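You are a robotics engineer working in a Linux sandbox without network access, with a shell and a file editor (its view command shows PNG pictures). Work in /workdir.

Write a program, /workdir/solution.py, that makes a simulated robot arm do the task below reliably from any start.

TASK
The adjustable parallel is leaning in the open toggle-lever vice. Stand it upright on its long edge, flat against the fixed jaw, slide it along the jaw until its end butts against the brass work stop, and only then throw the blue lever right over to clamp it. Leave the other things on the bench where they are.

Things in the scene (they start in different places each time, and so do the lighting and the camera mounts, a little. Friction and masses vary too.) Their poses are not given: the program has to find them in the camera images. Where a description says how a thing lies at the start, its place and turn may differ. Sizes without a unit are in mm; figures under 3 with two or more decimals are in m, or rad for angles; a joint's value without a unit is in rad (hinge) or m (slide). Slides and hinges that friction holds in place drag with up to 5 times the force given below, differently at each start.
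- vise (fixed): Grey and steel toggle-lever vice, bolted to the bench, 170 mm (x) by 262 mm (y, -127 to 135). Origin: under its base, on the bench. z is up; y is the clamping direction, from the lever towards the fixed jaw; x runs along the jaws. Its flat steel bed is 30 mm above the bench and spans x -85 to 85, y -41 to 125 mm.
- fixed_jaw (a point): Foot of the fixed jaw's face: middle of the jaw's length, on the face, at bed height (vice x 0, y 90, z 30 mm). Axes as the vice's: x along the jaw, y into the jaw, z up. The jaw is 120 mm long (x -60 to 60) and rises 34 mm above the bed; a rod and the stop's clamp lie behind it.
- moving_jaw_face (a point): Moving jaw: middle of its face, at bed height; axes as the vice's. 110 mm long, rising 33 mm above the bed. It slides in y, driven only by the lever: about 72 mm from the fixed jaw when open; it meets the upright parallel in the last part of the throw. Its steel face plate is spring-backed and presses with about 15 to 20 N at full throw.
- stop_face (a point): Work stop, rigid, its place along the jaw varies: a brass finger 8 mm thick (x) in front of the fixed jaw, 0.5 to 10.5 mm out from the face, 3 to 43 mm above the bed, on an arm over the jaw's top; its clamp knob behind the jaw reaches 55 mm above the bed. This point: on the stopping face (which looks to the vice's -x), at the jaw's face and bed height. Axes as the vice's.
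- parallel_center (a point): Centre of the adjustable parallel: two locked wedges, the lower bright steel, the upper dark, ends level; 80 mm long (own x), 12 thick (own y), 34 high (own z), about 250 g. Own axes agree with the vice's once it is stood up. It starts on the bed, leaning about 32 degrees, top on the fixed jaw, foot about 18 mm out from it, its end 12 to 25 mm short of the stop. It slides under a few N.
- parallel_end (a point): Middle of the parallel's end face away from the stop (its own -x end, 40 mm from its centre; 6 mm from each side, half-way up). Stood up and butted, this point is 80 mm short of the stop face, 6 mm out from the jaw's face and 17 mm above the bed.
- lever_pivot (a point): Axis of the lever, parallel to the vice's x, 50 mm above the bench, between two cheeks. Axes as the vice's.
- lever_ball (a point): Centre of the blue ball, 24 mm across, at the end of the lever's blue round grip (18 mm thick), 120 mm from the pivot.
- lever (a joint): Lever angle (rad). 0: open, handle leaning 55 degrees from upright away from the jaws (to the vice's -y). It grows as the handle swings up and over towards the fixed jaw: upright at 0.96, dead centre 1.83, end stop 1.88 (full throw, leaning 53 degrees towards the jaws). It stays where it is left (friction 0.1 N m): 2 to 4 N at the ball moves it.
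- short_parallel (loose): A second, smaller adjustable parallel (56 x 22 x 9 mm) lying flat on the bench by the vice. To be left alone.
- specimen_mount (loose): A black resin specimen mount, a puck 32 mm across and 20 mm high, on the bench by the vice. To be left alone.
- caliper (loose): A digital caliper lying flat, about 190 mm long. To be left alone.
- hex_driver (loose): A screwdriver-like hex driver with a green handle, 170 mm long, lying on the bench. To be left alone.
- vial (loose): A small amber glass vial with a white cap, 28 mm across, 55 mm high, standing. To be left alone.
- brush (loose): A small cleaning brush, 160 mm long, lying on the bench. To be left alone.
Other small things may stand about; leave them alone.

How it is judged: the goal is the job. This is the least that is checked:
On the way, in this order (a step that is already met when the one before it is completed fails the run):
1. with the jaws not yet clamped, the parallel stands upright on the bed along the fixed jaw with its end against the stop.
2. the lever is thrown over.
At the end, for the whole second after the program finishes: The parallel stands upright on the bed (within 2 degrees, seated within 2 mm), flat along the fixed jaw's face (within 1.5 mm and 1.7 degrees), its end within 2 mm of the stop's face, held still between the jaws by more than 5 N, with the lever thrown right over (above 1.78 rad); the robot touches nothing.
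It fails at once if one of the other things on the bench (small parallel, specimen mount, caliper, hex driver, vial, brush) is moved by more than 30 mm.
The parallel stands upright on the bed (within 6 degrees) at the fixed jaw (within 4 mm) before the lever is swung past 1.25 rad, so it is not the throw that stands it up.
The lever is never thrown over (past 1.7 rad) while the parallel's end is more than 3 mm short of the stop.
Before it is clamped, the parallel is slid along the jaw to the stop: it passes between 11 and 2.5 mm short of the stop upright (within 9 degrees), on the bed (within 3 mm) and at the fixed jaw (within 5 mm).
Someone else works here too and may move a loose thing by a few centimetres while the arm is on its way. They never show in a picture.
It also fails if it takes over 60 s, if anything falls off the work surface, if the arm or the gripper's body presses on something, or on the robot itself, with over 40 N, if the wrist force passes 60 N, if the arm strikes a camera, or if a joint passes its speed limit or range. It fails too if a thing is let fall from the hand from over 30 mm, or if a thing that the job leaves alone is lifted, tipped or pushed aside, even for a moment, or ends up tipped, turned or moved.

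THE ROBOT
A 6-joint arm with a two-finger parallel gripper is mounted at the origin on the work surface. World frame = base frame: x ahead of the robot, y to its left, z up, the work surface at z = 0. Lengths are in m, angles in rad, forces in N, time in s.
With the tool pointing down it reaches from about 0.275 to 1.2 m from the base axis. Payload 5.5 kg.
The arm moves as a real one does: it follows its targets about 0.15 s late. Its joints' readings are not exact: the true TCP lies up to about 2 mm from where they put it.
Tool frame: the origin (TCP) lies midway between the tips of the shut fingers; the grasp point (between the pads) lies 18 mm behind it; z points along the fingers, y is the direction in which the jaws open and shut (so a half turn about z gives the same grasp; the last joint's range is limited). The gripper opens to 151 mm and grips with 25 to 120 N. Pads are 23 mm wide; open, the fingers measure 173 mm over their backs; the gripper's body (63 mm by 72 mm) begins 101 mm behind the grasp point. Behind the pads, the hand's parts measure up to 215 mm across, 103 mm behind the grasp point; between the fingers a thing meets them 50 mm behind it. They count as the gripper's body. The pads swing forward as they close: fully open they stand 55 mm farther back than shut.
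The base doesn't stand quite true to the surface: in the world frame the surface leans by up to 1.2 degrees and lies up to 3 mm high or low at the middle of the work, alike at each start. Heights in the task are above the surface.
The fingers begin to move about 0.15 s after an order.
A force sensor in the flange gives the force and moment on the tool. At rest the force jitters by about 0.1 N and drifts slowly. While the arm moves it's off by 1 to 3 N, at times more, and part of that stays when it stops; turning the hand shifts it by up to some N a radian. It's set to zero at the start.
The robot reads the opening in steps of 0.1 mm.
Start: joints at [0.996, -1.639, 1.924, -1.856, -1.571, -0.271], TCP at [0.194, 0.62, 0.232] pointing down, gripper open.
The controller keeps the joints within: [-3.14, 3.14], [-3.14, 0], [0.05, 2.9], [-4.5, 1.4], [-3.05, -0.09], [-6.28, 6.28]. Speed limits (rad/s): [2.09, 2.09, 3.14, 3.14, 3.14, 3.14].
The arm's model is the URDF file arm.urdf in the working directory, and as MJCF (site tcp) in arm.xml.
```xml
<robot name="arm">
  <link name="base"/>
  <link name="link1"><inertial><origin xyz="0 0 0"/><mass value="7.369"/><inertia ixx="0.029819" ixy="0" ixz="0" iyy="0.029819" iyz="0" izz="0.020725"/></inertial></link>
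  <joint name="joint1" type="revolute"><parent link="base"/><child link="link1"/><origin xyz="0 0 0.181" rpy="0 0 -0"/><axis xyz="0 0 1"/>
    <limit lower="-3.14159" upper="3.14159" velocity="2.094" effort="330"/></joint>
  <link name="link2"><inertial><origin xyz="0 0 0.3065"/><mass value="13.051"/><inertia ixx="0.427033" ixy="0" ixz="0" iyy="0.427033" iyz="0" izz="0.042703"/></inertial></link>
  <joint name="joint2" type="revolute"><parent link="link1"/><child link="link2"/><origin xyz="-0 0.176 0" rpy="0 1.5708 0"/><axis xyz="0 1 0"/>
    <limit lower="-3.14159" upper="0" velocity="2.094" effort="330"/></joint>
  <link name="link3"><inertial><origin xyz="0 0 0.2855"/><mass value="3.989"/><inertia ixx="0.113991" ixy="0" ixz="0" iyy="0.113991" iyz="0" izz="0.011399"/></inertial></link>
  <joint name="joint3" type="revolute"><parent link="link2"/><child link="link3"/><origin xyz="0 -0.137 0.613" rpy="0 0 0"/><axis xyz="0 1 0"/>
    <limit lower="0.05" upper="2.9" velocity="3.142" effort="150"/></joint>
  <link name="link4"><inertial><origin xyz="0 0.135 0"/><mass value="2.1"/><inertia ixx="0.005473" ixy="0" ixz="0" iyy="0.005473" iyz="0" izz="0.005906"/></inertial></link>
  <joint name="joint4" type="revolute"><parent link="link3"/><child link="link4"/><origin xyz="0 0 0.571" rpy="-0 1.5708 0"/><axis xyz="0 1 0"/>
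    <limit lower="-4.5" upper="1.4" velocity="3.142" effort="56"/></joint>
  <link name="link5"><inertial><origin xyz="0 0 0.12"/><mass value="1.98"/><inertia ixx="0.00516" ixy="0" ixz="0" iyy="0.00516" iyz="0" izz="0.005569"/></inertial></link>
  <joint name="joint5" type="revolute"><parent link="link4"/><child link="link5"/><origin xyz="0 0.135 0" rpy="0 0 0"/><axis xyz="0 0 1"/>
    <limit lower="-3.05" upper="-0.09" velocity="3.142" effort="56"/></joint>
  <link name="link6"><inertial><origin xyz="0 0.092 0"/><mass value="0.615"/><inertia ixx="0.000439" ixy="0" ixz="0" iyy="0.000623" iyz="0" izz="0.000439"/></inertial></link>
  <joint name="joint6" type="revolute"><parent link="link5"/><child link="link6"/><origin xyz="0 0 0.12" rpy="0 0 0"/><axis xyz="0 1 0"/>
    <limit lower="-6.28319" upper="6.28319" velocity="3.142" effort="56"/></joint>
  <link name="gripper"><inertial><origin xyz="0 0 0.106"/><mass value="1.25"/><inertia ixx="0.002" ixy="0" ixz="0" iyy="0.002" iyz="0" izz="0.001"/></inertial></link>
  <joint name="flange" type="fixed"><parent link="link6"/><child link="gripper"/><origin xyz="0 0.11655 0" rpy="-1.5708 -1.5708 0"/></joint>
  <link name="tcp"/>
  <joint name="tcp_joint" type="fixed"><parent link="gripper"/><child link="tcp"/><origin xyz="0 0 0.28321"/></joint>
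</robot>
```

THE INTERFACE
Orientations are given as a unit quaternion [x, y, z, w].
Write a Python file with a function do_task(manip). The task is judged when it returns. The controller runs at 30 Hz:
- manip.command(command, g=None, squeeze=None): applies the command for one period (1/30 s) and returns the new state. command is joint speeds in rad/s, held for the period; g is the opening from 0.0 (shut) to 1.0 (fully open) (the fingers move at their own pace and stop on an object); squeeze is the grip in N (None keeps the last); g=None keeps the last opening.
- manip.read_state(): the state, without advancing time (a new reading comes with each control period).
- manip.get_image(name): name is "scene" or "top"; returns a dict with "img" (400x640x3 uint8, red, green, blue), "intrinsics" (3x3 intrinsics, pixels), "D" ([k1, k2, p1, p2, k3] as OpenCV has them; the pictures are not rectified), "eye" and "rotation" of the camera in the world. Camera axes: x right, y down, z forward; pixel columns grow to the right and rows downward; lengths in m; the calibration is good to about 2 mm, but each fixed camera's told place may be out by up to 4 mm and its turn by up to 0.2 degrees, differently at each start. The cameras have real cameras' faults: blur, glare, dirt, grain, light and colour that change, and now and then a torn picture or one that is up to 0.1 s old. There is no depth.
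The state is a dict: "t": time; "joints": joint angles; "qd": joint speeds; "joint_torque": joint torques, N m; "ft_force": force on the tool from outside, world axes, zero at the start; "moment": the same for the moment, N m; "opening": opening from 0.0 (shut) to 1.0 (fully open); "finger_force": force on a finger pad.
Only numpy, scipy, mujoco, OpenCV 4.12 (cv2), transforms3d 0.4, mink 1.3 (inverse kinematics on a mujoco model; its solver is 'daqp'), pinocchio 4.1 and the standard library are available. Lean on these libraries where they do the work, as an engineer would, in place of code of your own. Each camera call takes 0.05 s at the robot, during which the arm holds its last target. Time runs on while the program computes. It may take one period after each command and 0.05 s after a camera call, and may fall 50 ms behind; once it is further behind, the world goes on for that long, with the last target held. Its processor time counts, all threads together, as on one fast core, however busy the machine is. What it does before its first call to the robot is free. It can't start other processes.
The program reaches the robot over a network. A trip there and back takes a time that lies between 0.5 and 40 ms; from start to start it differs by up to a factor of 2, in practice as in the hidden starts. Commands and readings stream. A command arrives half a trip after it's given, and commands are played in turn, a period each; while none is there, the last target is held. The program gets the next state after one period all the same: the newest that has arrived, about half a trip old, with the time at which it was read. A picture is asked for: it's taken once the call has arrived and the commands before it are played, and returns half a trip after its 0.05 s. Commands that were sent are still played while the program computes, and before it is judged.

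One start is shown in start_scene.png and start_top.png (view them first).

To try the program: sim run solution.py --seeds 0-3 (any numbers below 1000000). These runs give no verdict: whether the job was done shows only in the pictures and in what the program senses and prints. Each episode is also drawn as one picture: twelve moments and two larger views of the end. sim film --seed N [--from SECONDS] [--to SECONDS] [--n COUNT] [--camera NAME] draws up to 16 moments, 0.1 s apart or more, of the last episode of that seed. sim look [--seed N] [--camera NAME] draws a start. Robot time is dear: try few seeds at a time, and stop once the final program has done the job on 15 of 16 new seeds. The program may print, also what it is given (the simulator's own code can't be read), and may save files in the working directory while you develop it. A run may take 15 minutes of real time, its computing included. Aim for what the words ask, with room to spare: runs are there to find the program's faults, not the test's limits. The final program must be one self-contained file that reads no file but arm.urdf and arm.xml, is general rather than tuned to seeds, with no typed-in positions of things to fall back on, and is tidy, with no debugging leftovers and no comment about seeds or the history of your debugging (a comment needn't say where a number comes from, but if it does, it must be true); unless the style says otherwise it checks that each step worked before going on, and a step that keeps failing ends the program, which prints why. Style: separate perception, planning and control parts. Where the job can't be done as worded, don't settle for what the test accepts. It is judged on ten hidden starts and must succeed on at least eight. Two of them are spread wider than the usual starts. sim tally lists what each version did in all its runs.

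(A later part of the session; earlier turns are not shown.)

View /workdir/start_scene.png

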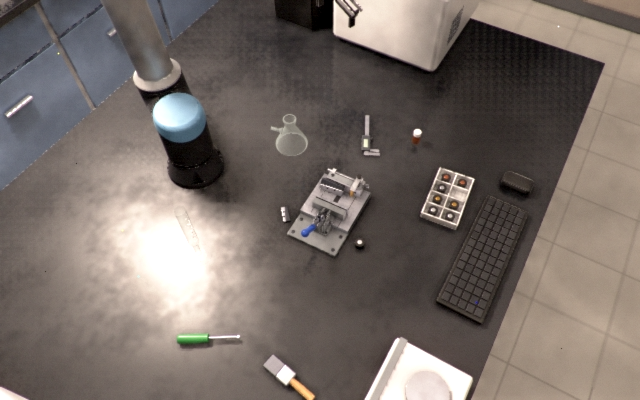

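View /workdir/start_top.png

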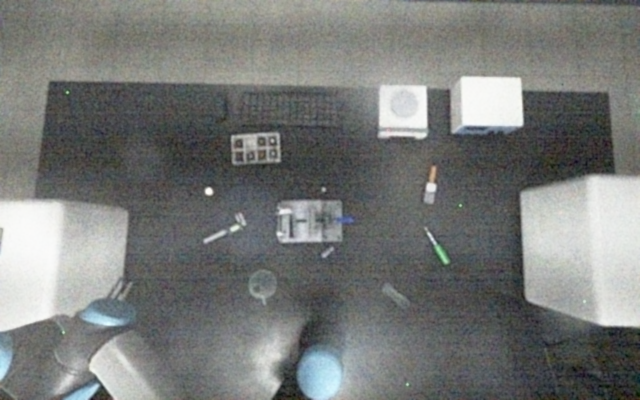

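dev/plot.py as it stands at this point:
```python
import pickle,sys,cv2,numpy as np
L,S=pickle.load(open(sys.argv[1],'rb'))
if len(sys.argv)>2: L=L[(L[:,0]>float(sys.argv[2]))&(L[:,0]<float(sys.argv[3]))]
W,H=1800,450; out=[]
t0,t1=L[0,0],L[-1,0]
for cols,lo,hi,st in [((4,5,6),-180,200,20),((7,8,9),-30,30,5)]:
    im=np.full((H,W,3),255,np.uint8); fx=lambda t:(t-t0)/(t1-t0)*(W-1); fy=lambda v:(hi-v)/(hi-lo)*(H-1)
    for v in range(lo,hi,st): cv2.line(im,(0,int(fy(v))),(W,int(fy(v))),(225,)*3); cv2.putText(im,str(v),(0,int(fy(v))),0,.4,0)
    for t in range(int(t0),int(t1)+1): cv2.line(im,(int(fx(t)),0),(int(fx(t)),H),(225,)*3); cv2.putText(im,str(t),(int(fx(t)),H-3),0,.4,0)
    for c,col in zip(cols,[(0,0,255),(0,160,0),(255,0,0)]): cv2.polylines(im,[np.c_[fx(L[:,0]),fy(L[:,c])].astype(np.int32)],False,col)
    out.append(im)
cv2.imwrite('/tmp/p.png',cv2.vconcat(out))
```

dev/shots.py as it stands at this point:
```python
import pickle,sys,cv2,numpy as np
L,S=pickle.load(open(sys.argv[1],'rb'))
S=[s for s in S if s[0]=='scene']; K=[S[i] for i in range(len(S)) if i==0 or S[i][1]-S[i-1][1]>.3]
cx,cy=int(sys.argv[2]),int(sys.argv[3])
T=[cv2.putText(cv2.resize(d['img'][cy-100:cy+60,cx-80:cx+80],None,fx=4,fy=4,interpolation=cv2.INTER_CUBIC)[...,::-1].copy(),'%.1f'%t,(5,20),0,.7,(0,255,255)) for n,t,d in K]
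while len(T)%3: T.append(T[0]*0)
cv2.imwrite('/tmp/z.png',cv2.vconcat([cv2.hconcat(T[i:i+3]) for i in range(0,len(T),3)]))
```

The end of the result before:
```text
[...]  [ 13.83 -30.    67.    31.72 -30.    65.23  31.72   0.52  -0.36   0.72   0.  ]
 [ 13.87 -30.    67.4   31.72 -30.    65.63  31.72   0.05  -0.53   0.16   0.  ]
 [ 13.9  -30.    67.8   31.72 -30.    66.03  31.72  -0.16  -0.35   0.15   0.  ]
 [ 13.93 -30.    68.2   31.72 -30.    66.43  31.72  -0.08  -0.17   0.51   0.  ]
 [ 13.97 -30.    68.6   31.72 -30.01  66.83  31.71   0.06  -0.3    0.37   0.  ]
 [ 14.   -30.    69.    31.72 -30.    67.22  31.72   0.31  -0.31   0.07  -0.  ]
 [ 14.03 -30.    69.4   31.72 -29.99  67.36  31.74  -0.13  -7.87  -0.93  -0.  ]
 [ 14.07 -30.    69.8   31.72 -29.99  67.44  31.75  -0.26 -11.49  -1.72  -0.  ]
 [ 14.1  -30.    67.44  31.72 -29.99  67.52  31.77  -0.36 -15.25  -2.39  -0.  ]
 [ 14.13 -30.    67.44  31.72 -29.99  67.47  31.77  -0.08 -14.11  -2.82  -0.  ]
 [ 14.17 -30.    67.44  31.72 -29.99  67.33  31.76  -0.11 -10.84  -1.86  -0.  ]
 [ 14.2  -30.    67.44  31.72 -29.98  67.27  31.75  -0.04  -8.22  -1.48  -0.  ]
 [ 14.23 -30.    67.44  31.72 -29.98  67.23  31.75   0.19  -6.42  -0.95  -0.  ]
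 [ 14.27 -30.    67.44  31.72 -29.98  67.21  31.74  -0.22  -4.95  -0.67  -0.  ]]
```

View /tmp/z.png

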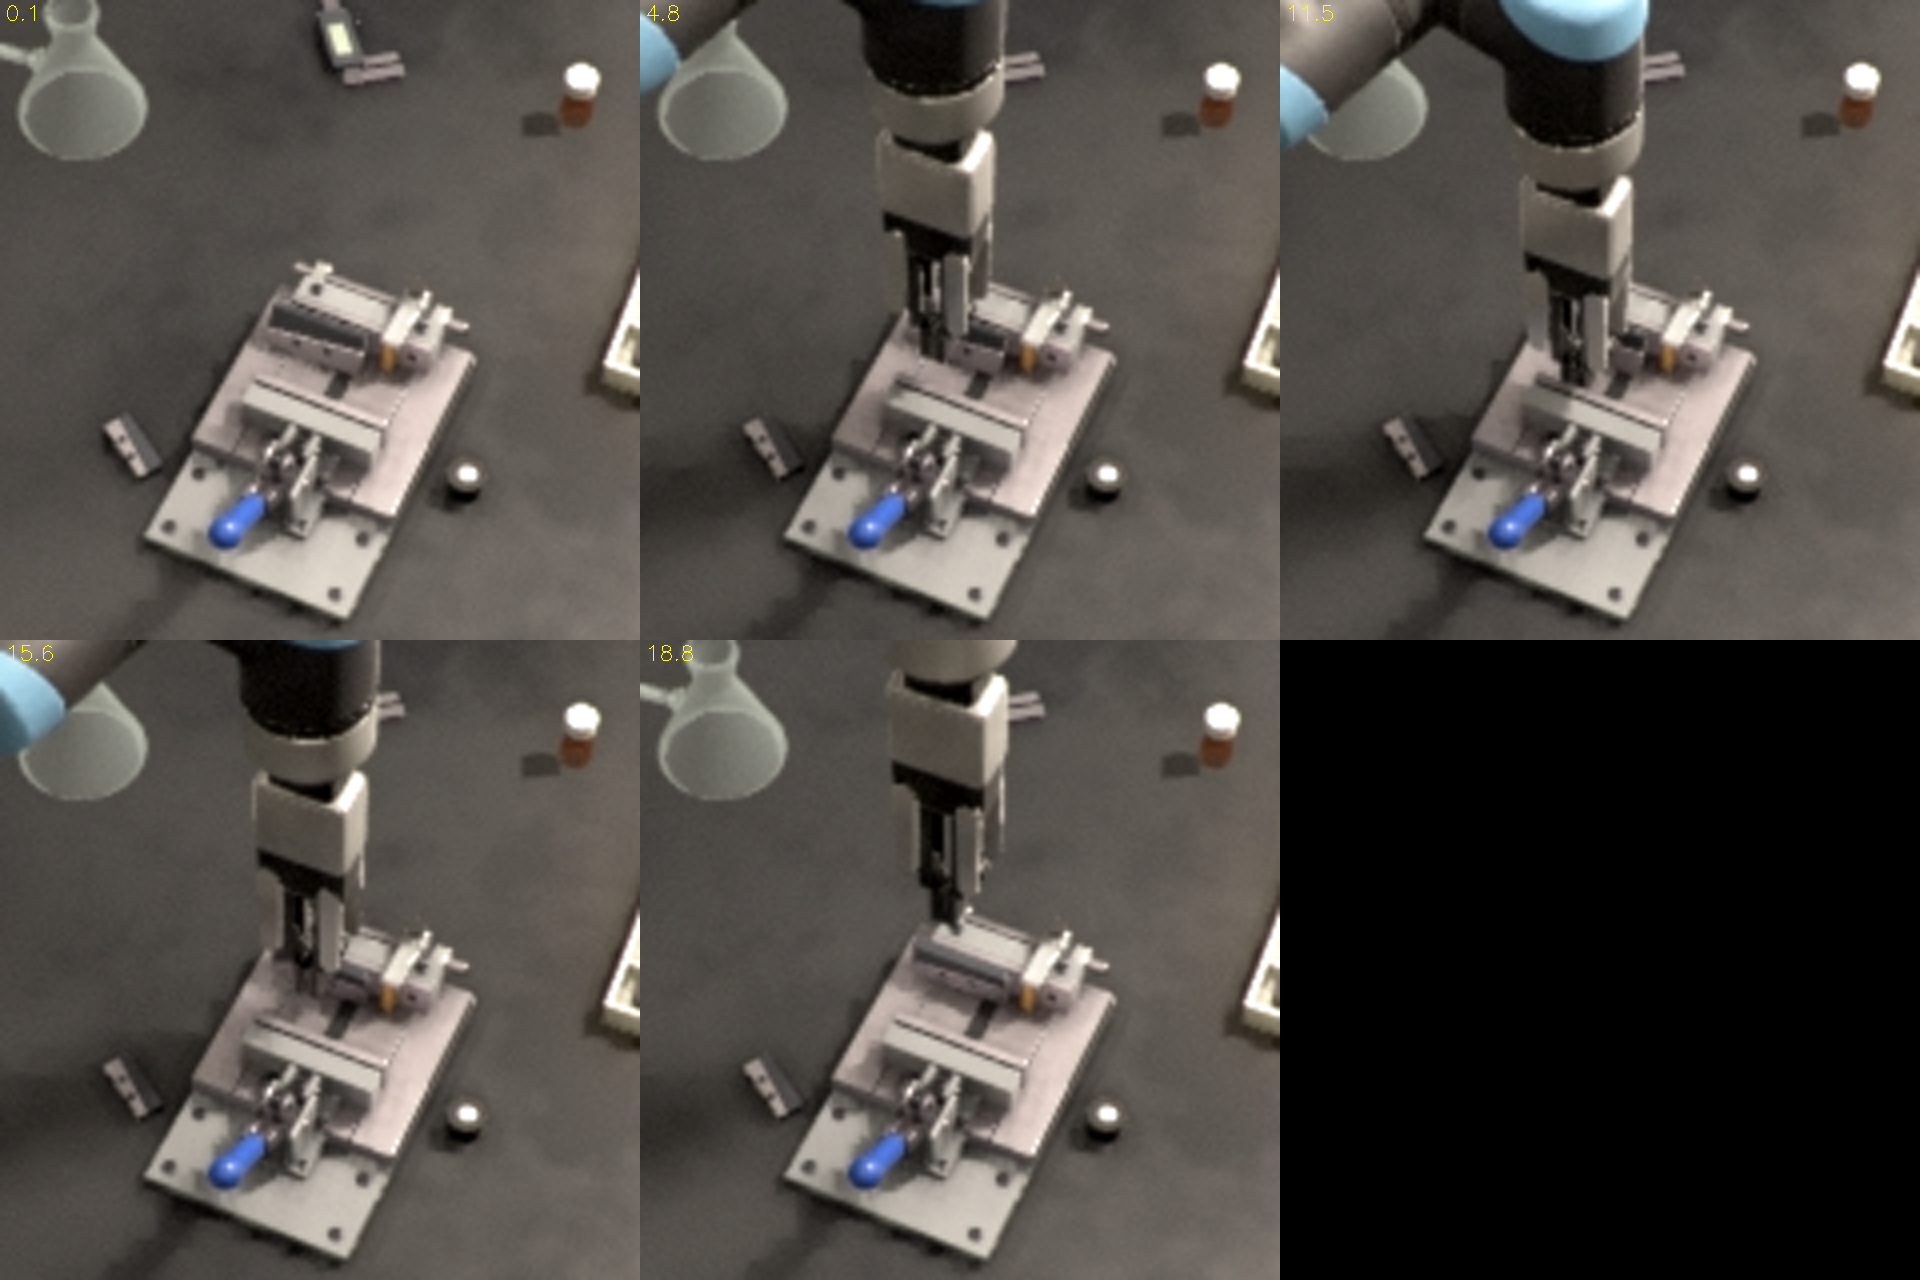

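```bash
cd /workdir; sed -i '/^import os$/d' dev/p1_head.py; cat > dev/p3_arm.py <<'E'
# ======================================================================================
# Control
# ======================================================================================

PERIOD = 1 / 30
JOINT_LOW = np.array([-3.14, -3.14, 0.05, -4.5, -3.05, -6.28]) + 0.03
JOINT_HIGH = np.array([3.14, 0.0, 2.9, 1.4, -0.09, 6.28]) - 0.03
JOINT_SPEED = 0.7 * np.array([2.09, 2.09, 3.14, 3.14, 3.14, 3.14])
TURN_SPEED = 1.2  # rad/s
ACCELERATION = 1.0  # m/s^2
GRIP = 40.0  # N, holds the fingers shut
FORCE_LIMIT = 25.0  # N, more than this stops any motion


class Kinematics:
    def __init__(self):
        self.model = mujoco.MjModel.from_xml_path("arm.xml")
        self.data = mujoco.MjData(self.model)
        self.site = self.model.site("tcp").id

    def forward(self, q):
        """Position and axes of the tool."""
        self.data.qpos[:] = q
        mujoco.mj_kinematics(self.model, self.data)
        return (self.data.site_xpos[self.site].copy(),
                self.data.site_xmat[self.site].reshape(3, 3).copy())

    def inverse(self, q, position, axes):
        """Joint angles for a tool pose, by Newton steps from the nearby angles q."""
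        jacobian = np.zeros((6, 6))
        for _ in range(3):
            now, now_axes = self.forward(q)
            mujoco.mj_comPos(self.model, self.data)
            mujoco.mj_jacSite(self.model, self.data, jacobian[:3], jacobian[3:], self.site)
            turn = Rotation.from_matrix(axes @ now_axes.T).as_rotvec()
            q = q + np.linalg.solve(jacobian, np.concatenate([position - now, turn]))
        return q


def eased(seconds):
    """Progress from 0 to 1, one value a period, starting and ending at rest."""
    s = np.linspace(0, 1, max(1, int(np.ceil(seconds / PERIOD))) + 1)[1:]
    return s * s * (3 - 2 * s)


class Arm:
    """Moves the shut fingertips and feels for contact. Poses and forces are in self.frame."""

    def __init__(self, manip, kinematics, frame):
        self.manip, self.kinematics, self.frame = manip, kinematics, frame
        self.state = manip.read_state()
        self.q = np.array(self.state["joints"], float)
        self.force_zero = np.zeros(3)

    @property
    def target(self):
        """The position and axes last ordered."""
        position, axes = self.kinematics.forward(self.q)
        return self.frame.from_world(position), self.frame.axes.T @ axes

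    @property
    def tip(self):
        """Where the fingertips are."""
        return self.frame.from_world(self.kinematics.forward(self.state["joints"])[0])

    @property
    def force(self):
        return (self.state["ft_force"] - self.force_zero) @ self.frame.axes

    def step(self, position, axes):
        """Spend one period heading for a pose."""
        goal = self.kinematics.inverse(self.q, self.frame.to_world(position), self.frame.axes @ axes)
        if np.any(goal < JOINT_LOW) or np.any(goal > JOINT_HIGH):
            raise StepFailed("the move would take a joint out of its range")
        speed = (goal - self.q) / PERIOD
        speed /= max(1.0, np.max(np.abs(speed) / JOINT_SPEED))
        self.q = self.q + speed * PERIOD
        self.state = self.manip.command(speed, g=0.0, squeeze=GRIP)

    def halt(self):
        """Stop where the arm is: its target runs ahead of it, and would press on."""
        position, axes = self.kinematics.forward(self.state["joints"])
        self.step(self.frame.from_world(position), self.frame.axes.T @ axes)

    def settle(self):
        """Let the arm come to rest, touching nothing, and zero the force reading."""
        readings = []
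        for _ in range(10):
            self.step(*self.target)
            readings.append(self.state["ft_force"])
        self.force_zero = np.mean(readings[-3:], axis=0)

    def follow(self, poses):
        """Run through poses, one a period. A large and growing force is a failure."""
        limit = max(FORCE_LIMIT, np.linalg.norm(self.force) + 10)
        for pose in poses:
            self.step(*pose)
            if np.linalg.norm(self.force) > limit:
                self.halt()
                raise StepFailed("the hand ran into something")

    def move(self, position, axes=None, speed=0.15):
        """Go straight to a pose."""
        start, start_axes = self.target
        turn = np.zeros(3) if axes is None else Rotation.from_matrix(axes @ start_axes.T).as_rotvec()
        distance = np.linalg.norm(position - start)
        seconds = max(1.5 * distance / speed, 1.5 * np.linalg.norm(turn) / TURN_SPEED,
                      np.sqrt(6 * distance / ACCELERATION))
        self.follow((start + s * (position - start), Rotation.from_rotvec(s * turn).as_matrix() @ start_axes)
                    for s in eased(seconds))

    def shift(self, offset, speed=0.15):
        self.move(self.target[0] + offset, speed=speed)

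    def move_to(self, x=None, y=None, z=None, speed=0.15):
        """Go straight, changing only the given coordinates."""
        goal = [old if new is None else new for old, new in zip(self.target[0], (x, y, z))]
        self.move(np.array(goal), speed=speed)

    def push(self, poses, direction, force):
        """Run through poses until resisted by `force`. Returns where that was, or None."""
        for pose in poses:
            self.step(*pose)
            if -self.force @ direction > force or np.linalg.norm(self.force) > FORCE_LIMIT:
                contact = self.tip
                self.halt()
                return contact
        return None

    def probe(self, direction, distance, speed, force):
        """From rest and free of contact, push straight ahead."""
        self.settle()
        start, axes = self.target
        travel = np.append(np.arange(0, distance, speed * PERIOD)[1:], [distance] * 5)
        return self.push(((start + d * direction, axes) for d in travel), direction, force)


E
cat > dev/p4_plan.py <<'E'
# ======================================================================================
# Planning
# ======================================================================================

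ATTEMPTS = 3
LAST_ATTEMPT_TIME = 50.0  # s
TRAVEL_Z = 200 * MM  # clears the lever's whole swing
PUSH_Z = BED_Z + 4 * MM
PRESS_FORCE = 10.0  # N, well above what slides the parallel or swings the lever
TOUCH_FORCE = 5.0  # N, above the force sensor's errors
FACE_TIP_Y = JAW_Y - PART_THICKNESS - FINGER_HALF_Y  # fingers on the upright parallel's face
END_TIP_Y = JAW_Y - 2.5 * MM - FINGER_HALF_Y  # fingers behind its end, just clear of the jaw
TILT_SHARE = 0.6  # the hand leans by this share of the lever's lean


def hand_down(present_axes):
    """Tool axes pointing down and opening along the jaw, by the shorter turn."""
    choices = [np.column_stack([sign * Y, sign * X, -Z]) for sign in (1, -1)]
    return max(choices, key=lambda axes: np.trace(axes.T @ present_axes))


def lever_pose(angle, down):
    """Tool pose with the side of the shut fingers against the back of the ball.

    The hand leans with the lever, so that it pushes along the arc, and the ball rolls down
    the fingers without sliding.
    """
    tilt = TILT_SHARE * (angle - LEVER_UPRIGHT)
    turn = Rotation.from_rotvec(-tilt * X).as_matrix()
    overlap = 18 * MM - BALL_RADIUS * (1 - TILT_SHARE) * angle
    tip = lever_point(angle) - turn @ ((BALL_RADIUS + FINGER_HALF_Y) * Y + overlap * Z)
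    return tip, turn @ down


class Job:
    """The steps of the task. Each one checks its result, and can be tried again."""

    def __init__(self, manip):
        self.manip = manip
        self.kinematics = Kinematics()
        self.arm = None  # works in the vice's frame, which touches then correct
        self.seen_vice = None  # the vice's frame as the scene camera has it
        self.down = None
        self.stop_x = self.end_x = None
        self.entry_y = OPEN_JAW_Y + 22 * MM  # midway between the open jaw and the parallel's foot

    def run(self):
        for step in (self.find_vice, self.find_parallel, self.enter_gap, self.stand_up,
                     self.slide_to_stop, self.throw_lever, self.inspect):
            self.attempt(step)

    def attempt(self, step):
        name = step.__name__.replace("_", " ")
        for _ in range(ATTEMPTS):
            try:
                return step()
            except StepFailed as failure:
                reason = f"{name}: {failure}"
                print(reason)
            if self.manip.read_state()["t"] > LAST_ATTEMPT_TIME:
                break
        raise StepFailed(reason)

    def correct_frame(self, offset):
        """Shift the working frame by what a touch has shown it to be off."""
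        frame = self.arm.frame
        self.arm.frame = Frame(frame.to_world(offset), frame.yaw)

    def look(self):
        """Go up and behind the fixed jaw, out of the camera's way, and take a picture."""
        self.arm.move_to(z=max(TRAVEL_Z, self.arm.target[0][2]), speed=0.3)
        self.arm.move(np.array([-30 * MM, JAW_Y + 50 * MM, TRAVEL_Z]), self.down, speed=0.45)
        self.arm.settle()
        return View.capture(self.manip, "scene")

    def find_vice(self):
        in_scene, in_top = locate_vice(View.capture(self.manip, "scene"), View.capture(self.manip, "top"))
        self.seen_vice = in_scene
        vice = Frame((in_scene.origin + in_top.origin) / 2, (in_scene.yaw + in_top.yaw) / 2)
        self.arm = Arm(self.manip, self.kinematics, vice)
        self.down = hand_down(self.arm.target[1])

    def find_parallel(self):
        """Done once the arm has arrived, in case something was moved meanwhile."""
        view = self.look()
        if locate_lever(view, self.seen_vice) > 0.2:
            raise StepFailed("the vice is not open")
        self.stop_x = locate_stop(view, self.seen_vice)
        self.end_x = locate_part_end(view, self.seen_vice, self.stop_x, PART_LEAN)

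    def enter_gap(self):
        """Lower the fingers between the open jaw and the parallel, and feel for the bed."""
        arm = self.arm
        above = BED_Z + JAW_HEIGHT + 8 * MM
        middle = self.end_x + PART_LENGTH / 2
        arm.move(np.array([middle, self.entry_y, above + 25 * MM]), speed=0.25)
        arm.move_to(z=above)
        if arm.probe(-Z, 18 * MM, 10 * MM, TOUCH_FORCE) is not None:
            self.entry_y += 6 * MM
            arm.move_to(z=above)
            raise StepFailed("the fingers came down on the open jaw")
        arm.move_to(z=BED_Z + 12 * MM, speed=0.04)
        bed = arm.probe(-Z, 22 * MM, 6 * MM, TOUCH_FORCE)
        if bed is None or bed[2] > BED_Z + 9 * MM:
            self.entry_y -= 6 * MM
            arm.move_to(z=above)
            raise StepFailed("the bed is not where it should be")
        self.correct_frame((bed[2] - BED_Z) * Z)
        arm.move_to(z=PUSH_Z)

    def press_face(self, reach, speed):
        """Press the parallel to the fixed jaw and back off. Returns the fingers' y in contact."""
        contact = self.arm.probe(Y, reach, speed, PRESS_FORCE)
        if contact is None:
            raise StepFailed("the fingers met no parallel at the fixed jaw")
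        self.arm.move_to(y=contact[1] - 4 * MM)
        return contact[1]

    def stand_up(self):
        """Push the foot in to the jaw. Upright, the face is equally far away low down and high up."""
        arm = self.arm
        arm.move_to(y=self.entry_y)
        arm.move_to(z=PUSH_Z)
        low = self.press_face(FACE_TIP_Y + 12 * MM - self.entry_y, 12 * MM)
        arm.move_to(z=BED_Z + 26 * MM)
        high = self.press_face(8 * MM, 10 * MM)
        print('DBG face',low*1e3,high*1e3,arm.frame)
        if abs(high - low) > 1.2 * MM or abs(low - FACE_TIP_Y) > 10 * MM:
            raise StepFailed("the parallel is not upright against the fixed jaw")
        self.correct_frame((low - FACE_TIP_Y) * Y)

    def slide_to_stop(self):
        """Push the free end until the parallel stops, then check how it stands."""
        arm = self.arm
        behind = self.end_x - FINGER_HALF_X - 13 * MM
        arm.move_to(y=FACE_TIP_Y - 5 * MM)
        arm.move_to(x=behind, z=PUSH_Z)
        if arm.probe(Y, END_TIP_Y - arm.target[0][1], 20 * MM, TOUCH_FORCE) is not None:
            self.end_x -= 10 * MM
            raise StepFailed("the fingers did not get round the parallel's end")
        end = arm.probe(X, self.stop_x - PART_LENGTH - behind, 12 * MM, PRESS_FORCE)
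        arm.shift(-4 * MM * X)
        if end is None:
            raise StepFailed("the parallel met no stop")

        # The stop stands taller than the parallel, so the same side of the fingers can touch it.
        arm.move_to(z=BED_Z + PART_HEIGHT + 4 * MM)
        arm.move_to(x=min(end[0] + PART_LENGTH, self.stop_x + 4 * MM - FINGER_HALF_X) - 12 * MM)
        stop = arm.probe(X, 25 * MM, 10 * MM, PRESS_FORCE)
        arm.shift(-4 * MM * X)
        arm.move_to(x=end[0] + FINGER_HALF_X + PART_LENGTH / 2, y=FACE_TIP_Y - 5 * MM)
        arm.move_to(z=BED_Z + 12 * MM, speed=0.08)
        face = self.press_face(10 * MM, 10 * MM)
        if stop is None:
            raise StepFailed("the fingers did not find the stop")
        gap = stop[0] - end[0] - PART_LENGTH
        print('DBG gap',gap*1e3,'face',(face-FACE_TIP_Y)*1e3,'stop',(stop[0]+FINGER_HALF_X-self.stop_x)*1e3,'end0',self.end_x,self.stop_x)
        if abs(gap) > 1.2 * MM:
            raise StepFailed(f"the parallel's end is {gap / MM:.1f} mm from the stop")
        if abs(face - FACE_TIP_Y) > 1.0 * MM:
            raise StepFailed("the parallel is not flat against the fixed jaw")
        self.correct_frame((stop[0] + FINGER_HALF_X - self.stop_x) * X)

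    def throw_lever(self):
        """Push the ball along its arc until the lever's end stop is felt."""
        arm = self.arm
        first, slow_from = -0.08, LEVER_END - 0.14
        tip, axes = lever_pose(first, self.down)
        approach = tip - 45 * MM * axes[:, 2]
        arm.move_to(z=TRAVEL_Z - 30 * MM, speed=0.3)
        arm.move(approach + 30 * MM * Z, axes, speed=0.3)
        arm.move(approach)
        arm.move(tip, speed=0.08)
        arm.settle()
        arm.follow(lever_pose(first + s * (slow_from - first), self.down) for s in eased(4.0))
        angles = np.arange(slow_from, LEVER_END + 0.1, 0.08 * PERIOD)
        forward = Rotation.from_rotvec(-TILT_SHARE * (LEVER_END - LEVER_UPRIGHT) * X).apply(Y)
        contact = arm.push((lever_pose(a, self.down) for a in angles), forward, 15.0)
        arm.shift(-6 * MM * forward)
        arm.shift(-30 * MM * arm.target[1][:, 2])
        if contact is None:
            raise StepFailed("the lever's end stop was not felt")
        reached = min(angles, key=lambda a: np.linalg.norm(lever_pose(a, self.down)[0] - contact))
        print('DBG reached',reached)
        if reached < LEVER_DEAD_CENTRE:
            raise StepFailed(f"the lever stuck at {reached:.2f} rad")

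    def inspect(self):
        """With the hand away, see that the lever stays over and the parallel at the stop."""
        view = self.look()
        angle = locate_lever(view, self.seen_vice)
        gap = self.stop_x - PART_LENGTH - locate_part_end(view, self.seen_vice, self.stop_x, 0.0)
        print('DBG seen',angle,gap*1e3)


def do_task(manip):
    job = Job(manip)
    try:
        job.run()
    except StepFailed as failure:
        print(f"Giving up. {failure}")
    else:
        print("The parallel is upright, butted against the stop and clamped.")
E
cat > dev/build.sh <<'E'
cat dev/p1_head.py dev/p2_see.py dev/p3_arm.py dev/p4_plan.py | grep -v "'DBG" > solution.py
cat dev/p1_head.py dev/p2_see.py dev/p3_arm.py dev/p4_plan.py dev/wrap.py > dev/run.py
E
sed -i "s/A.bias/A.force_zero/" dev/wrap.py; sh dev/build.sh; time sim run dev/run.py --seeds 3; python dev/plot.py data/log_967516.pk
```

View /tmp/p.png

```text
seed 3: ran (39.01 s, 0.06 s of it while the program computed)
  peaks (forces smoothed over 0.04 s; joint_speed as a share of its limit): {'wrist_N': 21.05, 'joint_speed': 0.41}
  printed:
    DBG face 67.39495368067327 67.49893627600117 Frame(origin=array([ 0.57520594,  0.02183175, -0.00212695]), yaw=np.float64(0.049858858988970425))
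    DBG gap -1.1730904123816999 face -0.08269829267269768 stop -0.9498088371922495 end0 -0.06999999999999995 0.024
    DBG reached 1.883999999999996
    DBG seen 1.8960458669755762 11.499999999999948
    The parallel is upright, butted against the stop and clamped.
    data/log_967516.pk
seed 3 drawn, picture: /workdir/pics/film_18_3.png
1 run

real	1m57.685s
user	0m0.070s
sys	0m0.030s
```

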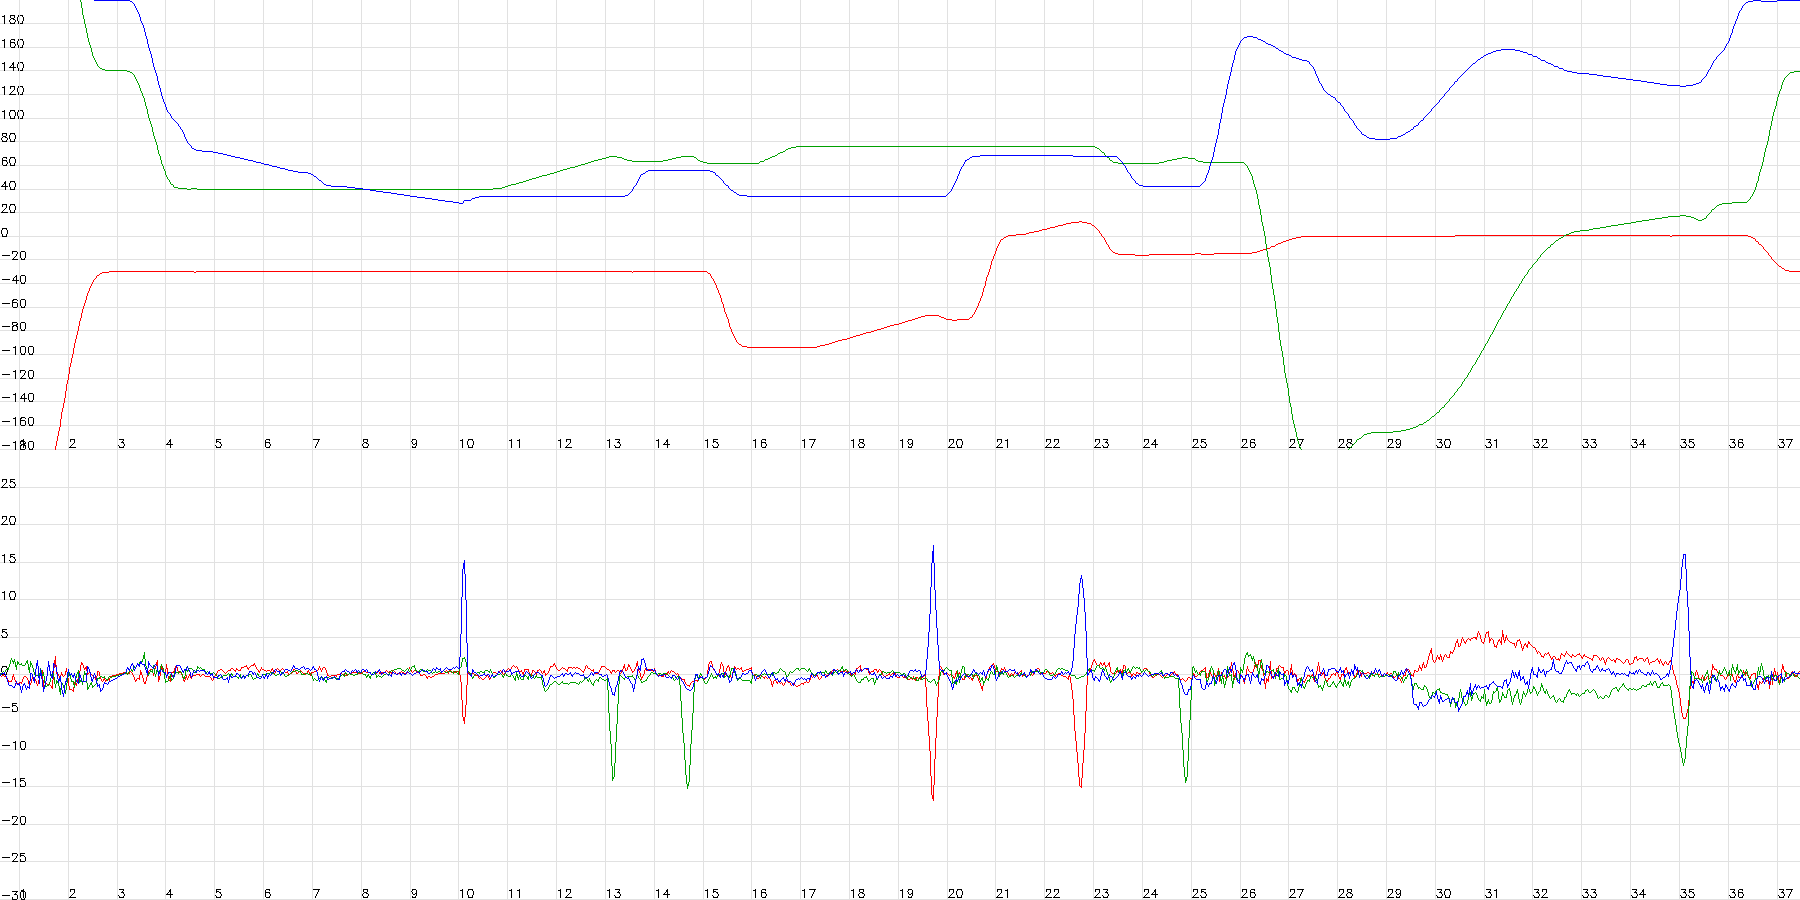

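```bash
cd /workdir; python dev/shots.py data/log_967516.pk 345 205; sim film --seed 3 --from 28 --to 36 --n 9 --camera scene;  python -c "
import pickle,numpy as np
np.set_printoptions(precision=2,suppress=True,linewidth=200)
L,S=pickle.load(open('data/log_967516.pk','rb'))
for a,b,k in [(19.4,19.9,1),(22.4,22.9,1),(29,35.3,5)]: print(L[(L[:,0]>a)&(L[:,0]<b)][::k])"
```

View /tmp/z.png

```text
picture: /workdir/pics/part_0_3.png
[[ 19.42 -67.2   76.    34.   -69.02  76.01  33.94  -0.48  -0.76   0.58  -0.    -0.     0.2    0.01]
 [ 19.45 -66.8   76.    34.   -68.62  76.01  33.95  -0.6   -0.29   0.34  -0.    -0.01   0.18  -0.  ]
 [ 19.48 -66.4   76.    34.   -68.22  76.01  33.95  -0.34  -0.62  -0.29  -0.    -0.02   0.2    0.01]
 [ 19.52 -66.    76.    34.   -67.82  76.01  33.94  -0.27  -0.53  -0.16  -0.    -0.02   0.19   0.01]
 [ 19.55 -65.6   76.    34.   -67.42  76.01  33.95   0.19  -0.37  -0.05  -0.    -0.02   0.22   0.  ]
 [ 19.58 -65.2   76.    34.   -67.11  76.01  33.91  -3.32  -0.58   1.22  -0.    -0.09   1.38   0.03]
 [ 19.62 -64.8   76.    34.   -66.92  76.02  33.81  -7.25  -0.94   4.51  -0.    -0.15   2.79   0.04]
 [ 19.65 -64.4   76.    34.   -66.78  76.03  33.71 -11.17  -1.07   9.17  -0.    -0.2    4.39   0.06]
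 [ 19.68 -66.78  76.03  33.71 -66.64  76.02  33.63 -15.79  -0.87  14.08   0.    -0.2    6.13   0.1 ]
 [ 19.72 -67.19  76.03  33.71 -66.64  76.02  33.57 -16.88  -0.61  17.21   0.    -0.09   6.63   0.11]
 [ 19.75 -68.18  76.03  33.71 -66.78  76.    33.56 -12.72  -0.68  12.62   0.    -0.14   4.93   0.08]
 [ 19.78 -69.37  76.03  33.71 -66.96  75.96  33.59  -7.05  -1.44   7.35  -0.    -0.2    2.9    0.05]
 [ 19.82 -70.36  76.03  33.71 -67.24  75.97  33.64  -1.8   -0.93   2.85  -0.    -0.21   0.97   0.01]
 [ 19.85 -70.78  76.03  33.71 -67.67  75.98  33.73   1.24  -0.48   0.78  -0.    -0.03  -0.04   0.  ]
 [ 19.88 -70.78  76.03  34.21 -68.31  76.    33.76   0.94   0.49   0.6   -0.     0.01  -0.02  -0.  ]]
[[ 22.42  11.56  76.03  68.    10.1   76.04  67.99  -0.24   0.49   0.27   0.     0.01   0.01   0.  ]
 [ 22.45  11.89  76.03  68.    10.45  76.03  68.    -0.45   0.5    0.19  -0.    -0.     0.02   0.02]
 [ 22.48  12.22  76.03  68.    10.77  76.03  67.99  -0.62   0.41   0.38  -0.     0.     0.02   0.  ]
 [ 22.52  12.56  76.03  68.    11.11  76.03  68.     0.07   0.14  -0.07  -0.    -0.01   0.     0.02]
 [ 22.55  12.89  76.03  68.    11.42  76.03  67.99  -1.51  -0.07   0.37  -0.    -0.02   0.72   0.02]
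 [ 22.58  13.22  76.03  68.    11.61  76.03  67.92  -3.83  -0.11   2.31  -0.    -0.07   1.5    0.03]
 [ 22.62  13.56  76.03  68.    11.77  76.04  67.86  -6.79  -0.15   4.78  -0.    -0.1    2.69   0.05]
 [ 22.65  13.89  76.03  68.    11.91  76.04  67.79  -9.56  -0.6    7.34   0.    -0.12   3.75   0.06]
 [ 22.68  14.22  76.03  68.    12.05  76.04  67.74 -12.53  -0.58   9.58   0.    -0.15   4.8    0.1 ]
 [ 22.72  12.05  76.04  67.74  12.19  76.04  67.68 -14.89  -0.38  11.86   0.    -0.19   5.87   0.1 ]
 [ 22.75  11.63  76.04  67.74  12.2   76.05  67.63 -15.14  -0.23  13.16   0.    -0.13   6.09   0.11]
 [ 22.78  10.64  76.04  67.74  12.05  76.03  67.62 -12.69  -0.21  12.26   0.    -0.1    5.1    0.09]
 [ 22.82   9.46  76.04  67.74  11.85  75.99  67.67  -9.27  -0.11   9.59   0.    -0.11   3.65   0.08]
 [ 22.85   8.47  76.04  67.74  11.58  75.97  67.77  -3.46   0.15   4.51  -0.    -0.14   1.58   0.03]
 [ 22.88   8.05  76.04  67.74  11.14  75.99  67.81   0.53   0.47  -0.12  -0.     0.02  -0.08   0.01]]
[[  29.02   -0.   -165.57   82.76   -0.01 -165.79   82.16    0.24   -0.09   -0.13    0.     -1.88   -0.      0.04]
 [  29.18    0.   -164.58   85.35   -0.03 -165.4    83.19   -0.28    0.34   -0.75    0.     -1.9    -0.      0.03]
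 [  29.35   -0.   -162.77   89.68   -0.03 -164.3    86.01   -0.11   -1.05   -0.06    0.     -1.84   -0.01    0.05]
 [  29.52    0.   -160.01   95.47   -0.03 -162.35   90.51   -0.16   -1.01   -0.8    -0.     -1.83   -0.      0.02]
 [  29.68   -0.   -156.18  102.4    -0.06 -159.55   96.3     1.25   -1.76   -3.77    0.     -2.86   -0.24   -0.15]
 [  29.85    0.   -151.13  110.14    0.01 -155.58  103.35    1.6    -2.19   -3.88    0.     -2.76   -0.42   -0.23]
 [  30.02   -0.   -144.76  118.3     0.07 -150.37  111.14    2.04   -2.11   -2.32    0.     -2.61   -0.67   -0.35]
 [  30.18    0.   -137.03  126.49    0.15 -143.84  119.31    2.54   -2.48   -3.43    0.     -2.46   -0.96   -0.43]
 [  30.35    0.   -127.98  134.33    0.24 -135.95  127.47    2.86   -3.15   -3.07    0.     -2.29   -1.26   -0.5 ]
 [  30.52   -0.   -117.71  141.46    0.32 -126.76  135.23    3.9    -2.07   -4.45    0.     -2.07   -1.57   -0.51]
 [  30.68    0.   -106.42  147.56    0.38 -116.4   142.25    4.85   -2.95   -3.      0.     -1.91   -1.68   -0.43]
 [  30.85    0.    -94.37  152.39    0.43 -105.04  148.21    4.65   -2.53   -1.94    0.     -1.65   -1.86   -0.33]
 [  31.02    0.    -81.87  155.78    0.45  -92.97  152.86    4.6    -1.99   -1.61    0.     -1.44   -1.8    -0.21]
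 [  31.18   -0.    -69.27  157.68    0.49  -80.5   156.11    4.57   -2.26   -0.9     0.     -1.2    -1.87   -0.1 ]
 [  31.35    0.    -56.92  158.13    0.5   -67.96  157.86    4.03   -3.31   -1.71    0.     -0.98   -1.68    0.03]
 [  31.52   -0.    -45.15  157.27    0.51  -55.7   158.18    4.44   -1.9    -1.25    0.     -0.7    -1.63    0.13]
 [  31.68   -0.    -34.25  155.31    0.52  -44.06  157.22    4.59   -1.95   -0.5     0.     -0.47   -1.64    0.23]
 [  31.85    0.    -24.44  152.54    0.51  -33.3   155.2     4.2    -2.89   -1.29    0.     -0.21   -1.51    0.31]
 [  32.02    0.    -15.9   149.28    0.49  -23.65  152.41    3.55   -1.67    0.03    0.      0.01   -1.35    0.34]
 [  32.18   -0.     -8.74  145.88    0.47  -15.27  149.16    2.44   -1.26    0.2     0.      0.2    -1.2     0.38]
 [  32.35   -0.     -3.04  142.69    0.47   -8.32  145.85    2.34   -3.24    0.61    0.      0.09   -1.1     0.37]
 [  32.52    0.      1.18  140.01    0.46   -2.82  142.77    2.15   -3.29    0.42    0.      0.08   -0.98    0.38]
 [  32.68   -0.      3.89  138.15    0.46    1.21  140.24    3.11   -3.      1.92    0.      0.17   -0.92    0.38]
 [  32.85    0.      5.03  137.32    0.44    3.74  138.52    2.36   -2.48    0.82    0.      0.28   -0.93    0.39]
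 [  33.02    0.      5.78  136.78    0.44    4.78  137.79    2.1    -2.5     1.22    0.      0.26   -0.85    0.36]
 [  33.18   -0.      6.94  135.9     0.44    5.74  137.08    2.15   -2.38    0.57    0.      0.33   -0.81    0.36]
 [  33.35    0.      8.1   135.      0.43    6.89  136.2     2.3    -3.24    0.93    0.      0.4    -0.8     0.36]
 [  33.52    0.      9.24  134.08    0.42    8.06  135.29    2.01   -2.76    0.61    0.      0.46   -0.74    0.34]
 [  33.68   -0.     10.37  133.15    0.4     9.21  134.35    1.58   -1.73   -0.33    0.      0.52   -0.69    0.32]
 [  33.85   -0.     11.49  132.21    0.38   10.35  133.41    1.52   -1.19    0.04    0.      0.6    -0.68    0.32]
 [  34.02   -0.     12.59  131.25    0.36   11.47  132.44    1.45   -2.06    0.18    0.      0.67   -0.65    0.32]
 [  34.18    0.     13.68  130.28    0.34   12.59  131.46    2.12   -1.84    0.72    0.      0.76   -0.61    0.3 ]
 [  34.35    0.     14.75  129.29    0.32   13.68  130.46    2.28   -1.36    0.27    0.      0.84   -0.56    0.28]
 [  34.52    0.     15.81  128.29    0.3    14.77  129.45    1.88   -0.99    0.07    0.      0.91   -0.51    0.24]
 [  34.68    0.     16.86  127.28    0.28   15.84  128.43    1.2    -1.45   -0.35    0.      0.99   -0.46    0.23]
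 [  34.85    0.     17.89  126.25    0.32   16.81  127.49    1.13   -3.56    2.78    0.     -0.25   -0.33    0.15]
 [  35.02   -0.     18.91  125.21    0.58   17.21  127.15   -3.54   -9.9    11.63   -0.     -4.18    1.1    -0.72]
 [  35.18    0.63   14.73  128.66    0.73   16.95  127.37   -4.36   -6.23    8.06   -0.     -2.23    1.44   -0.91]]
```

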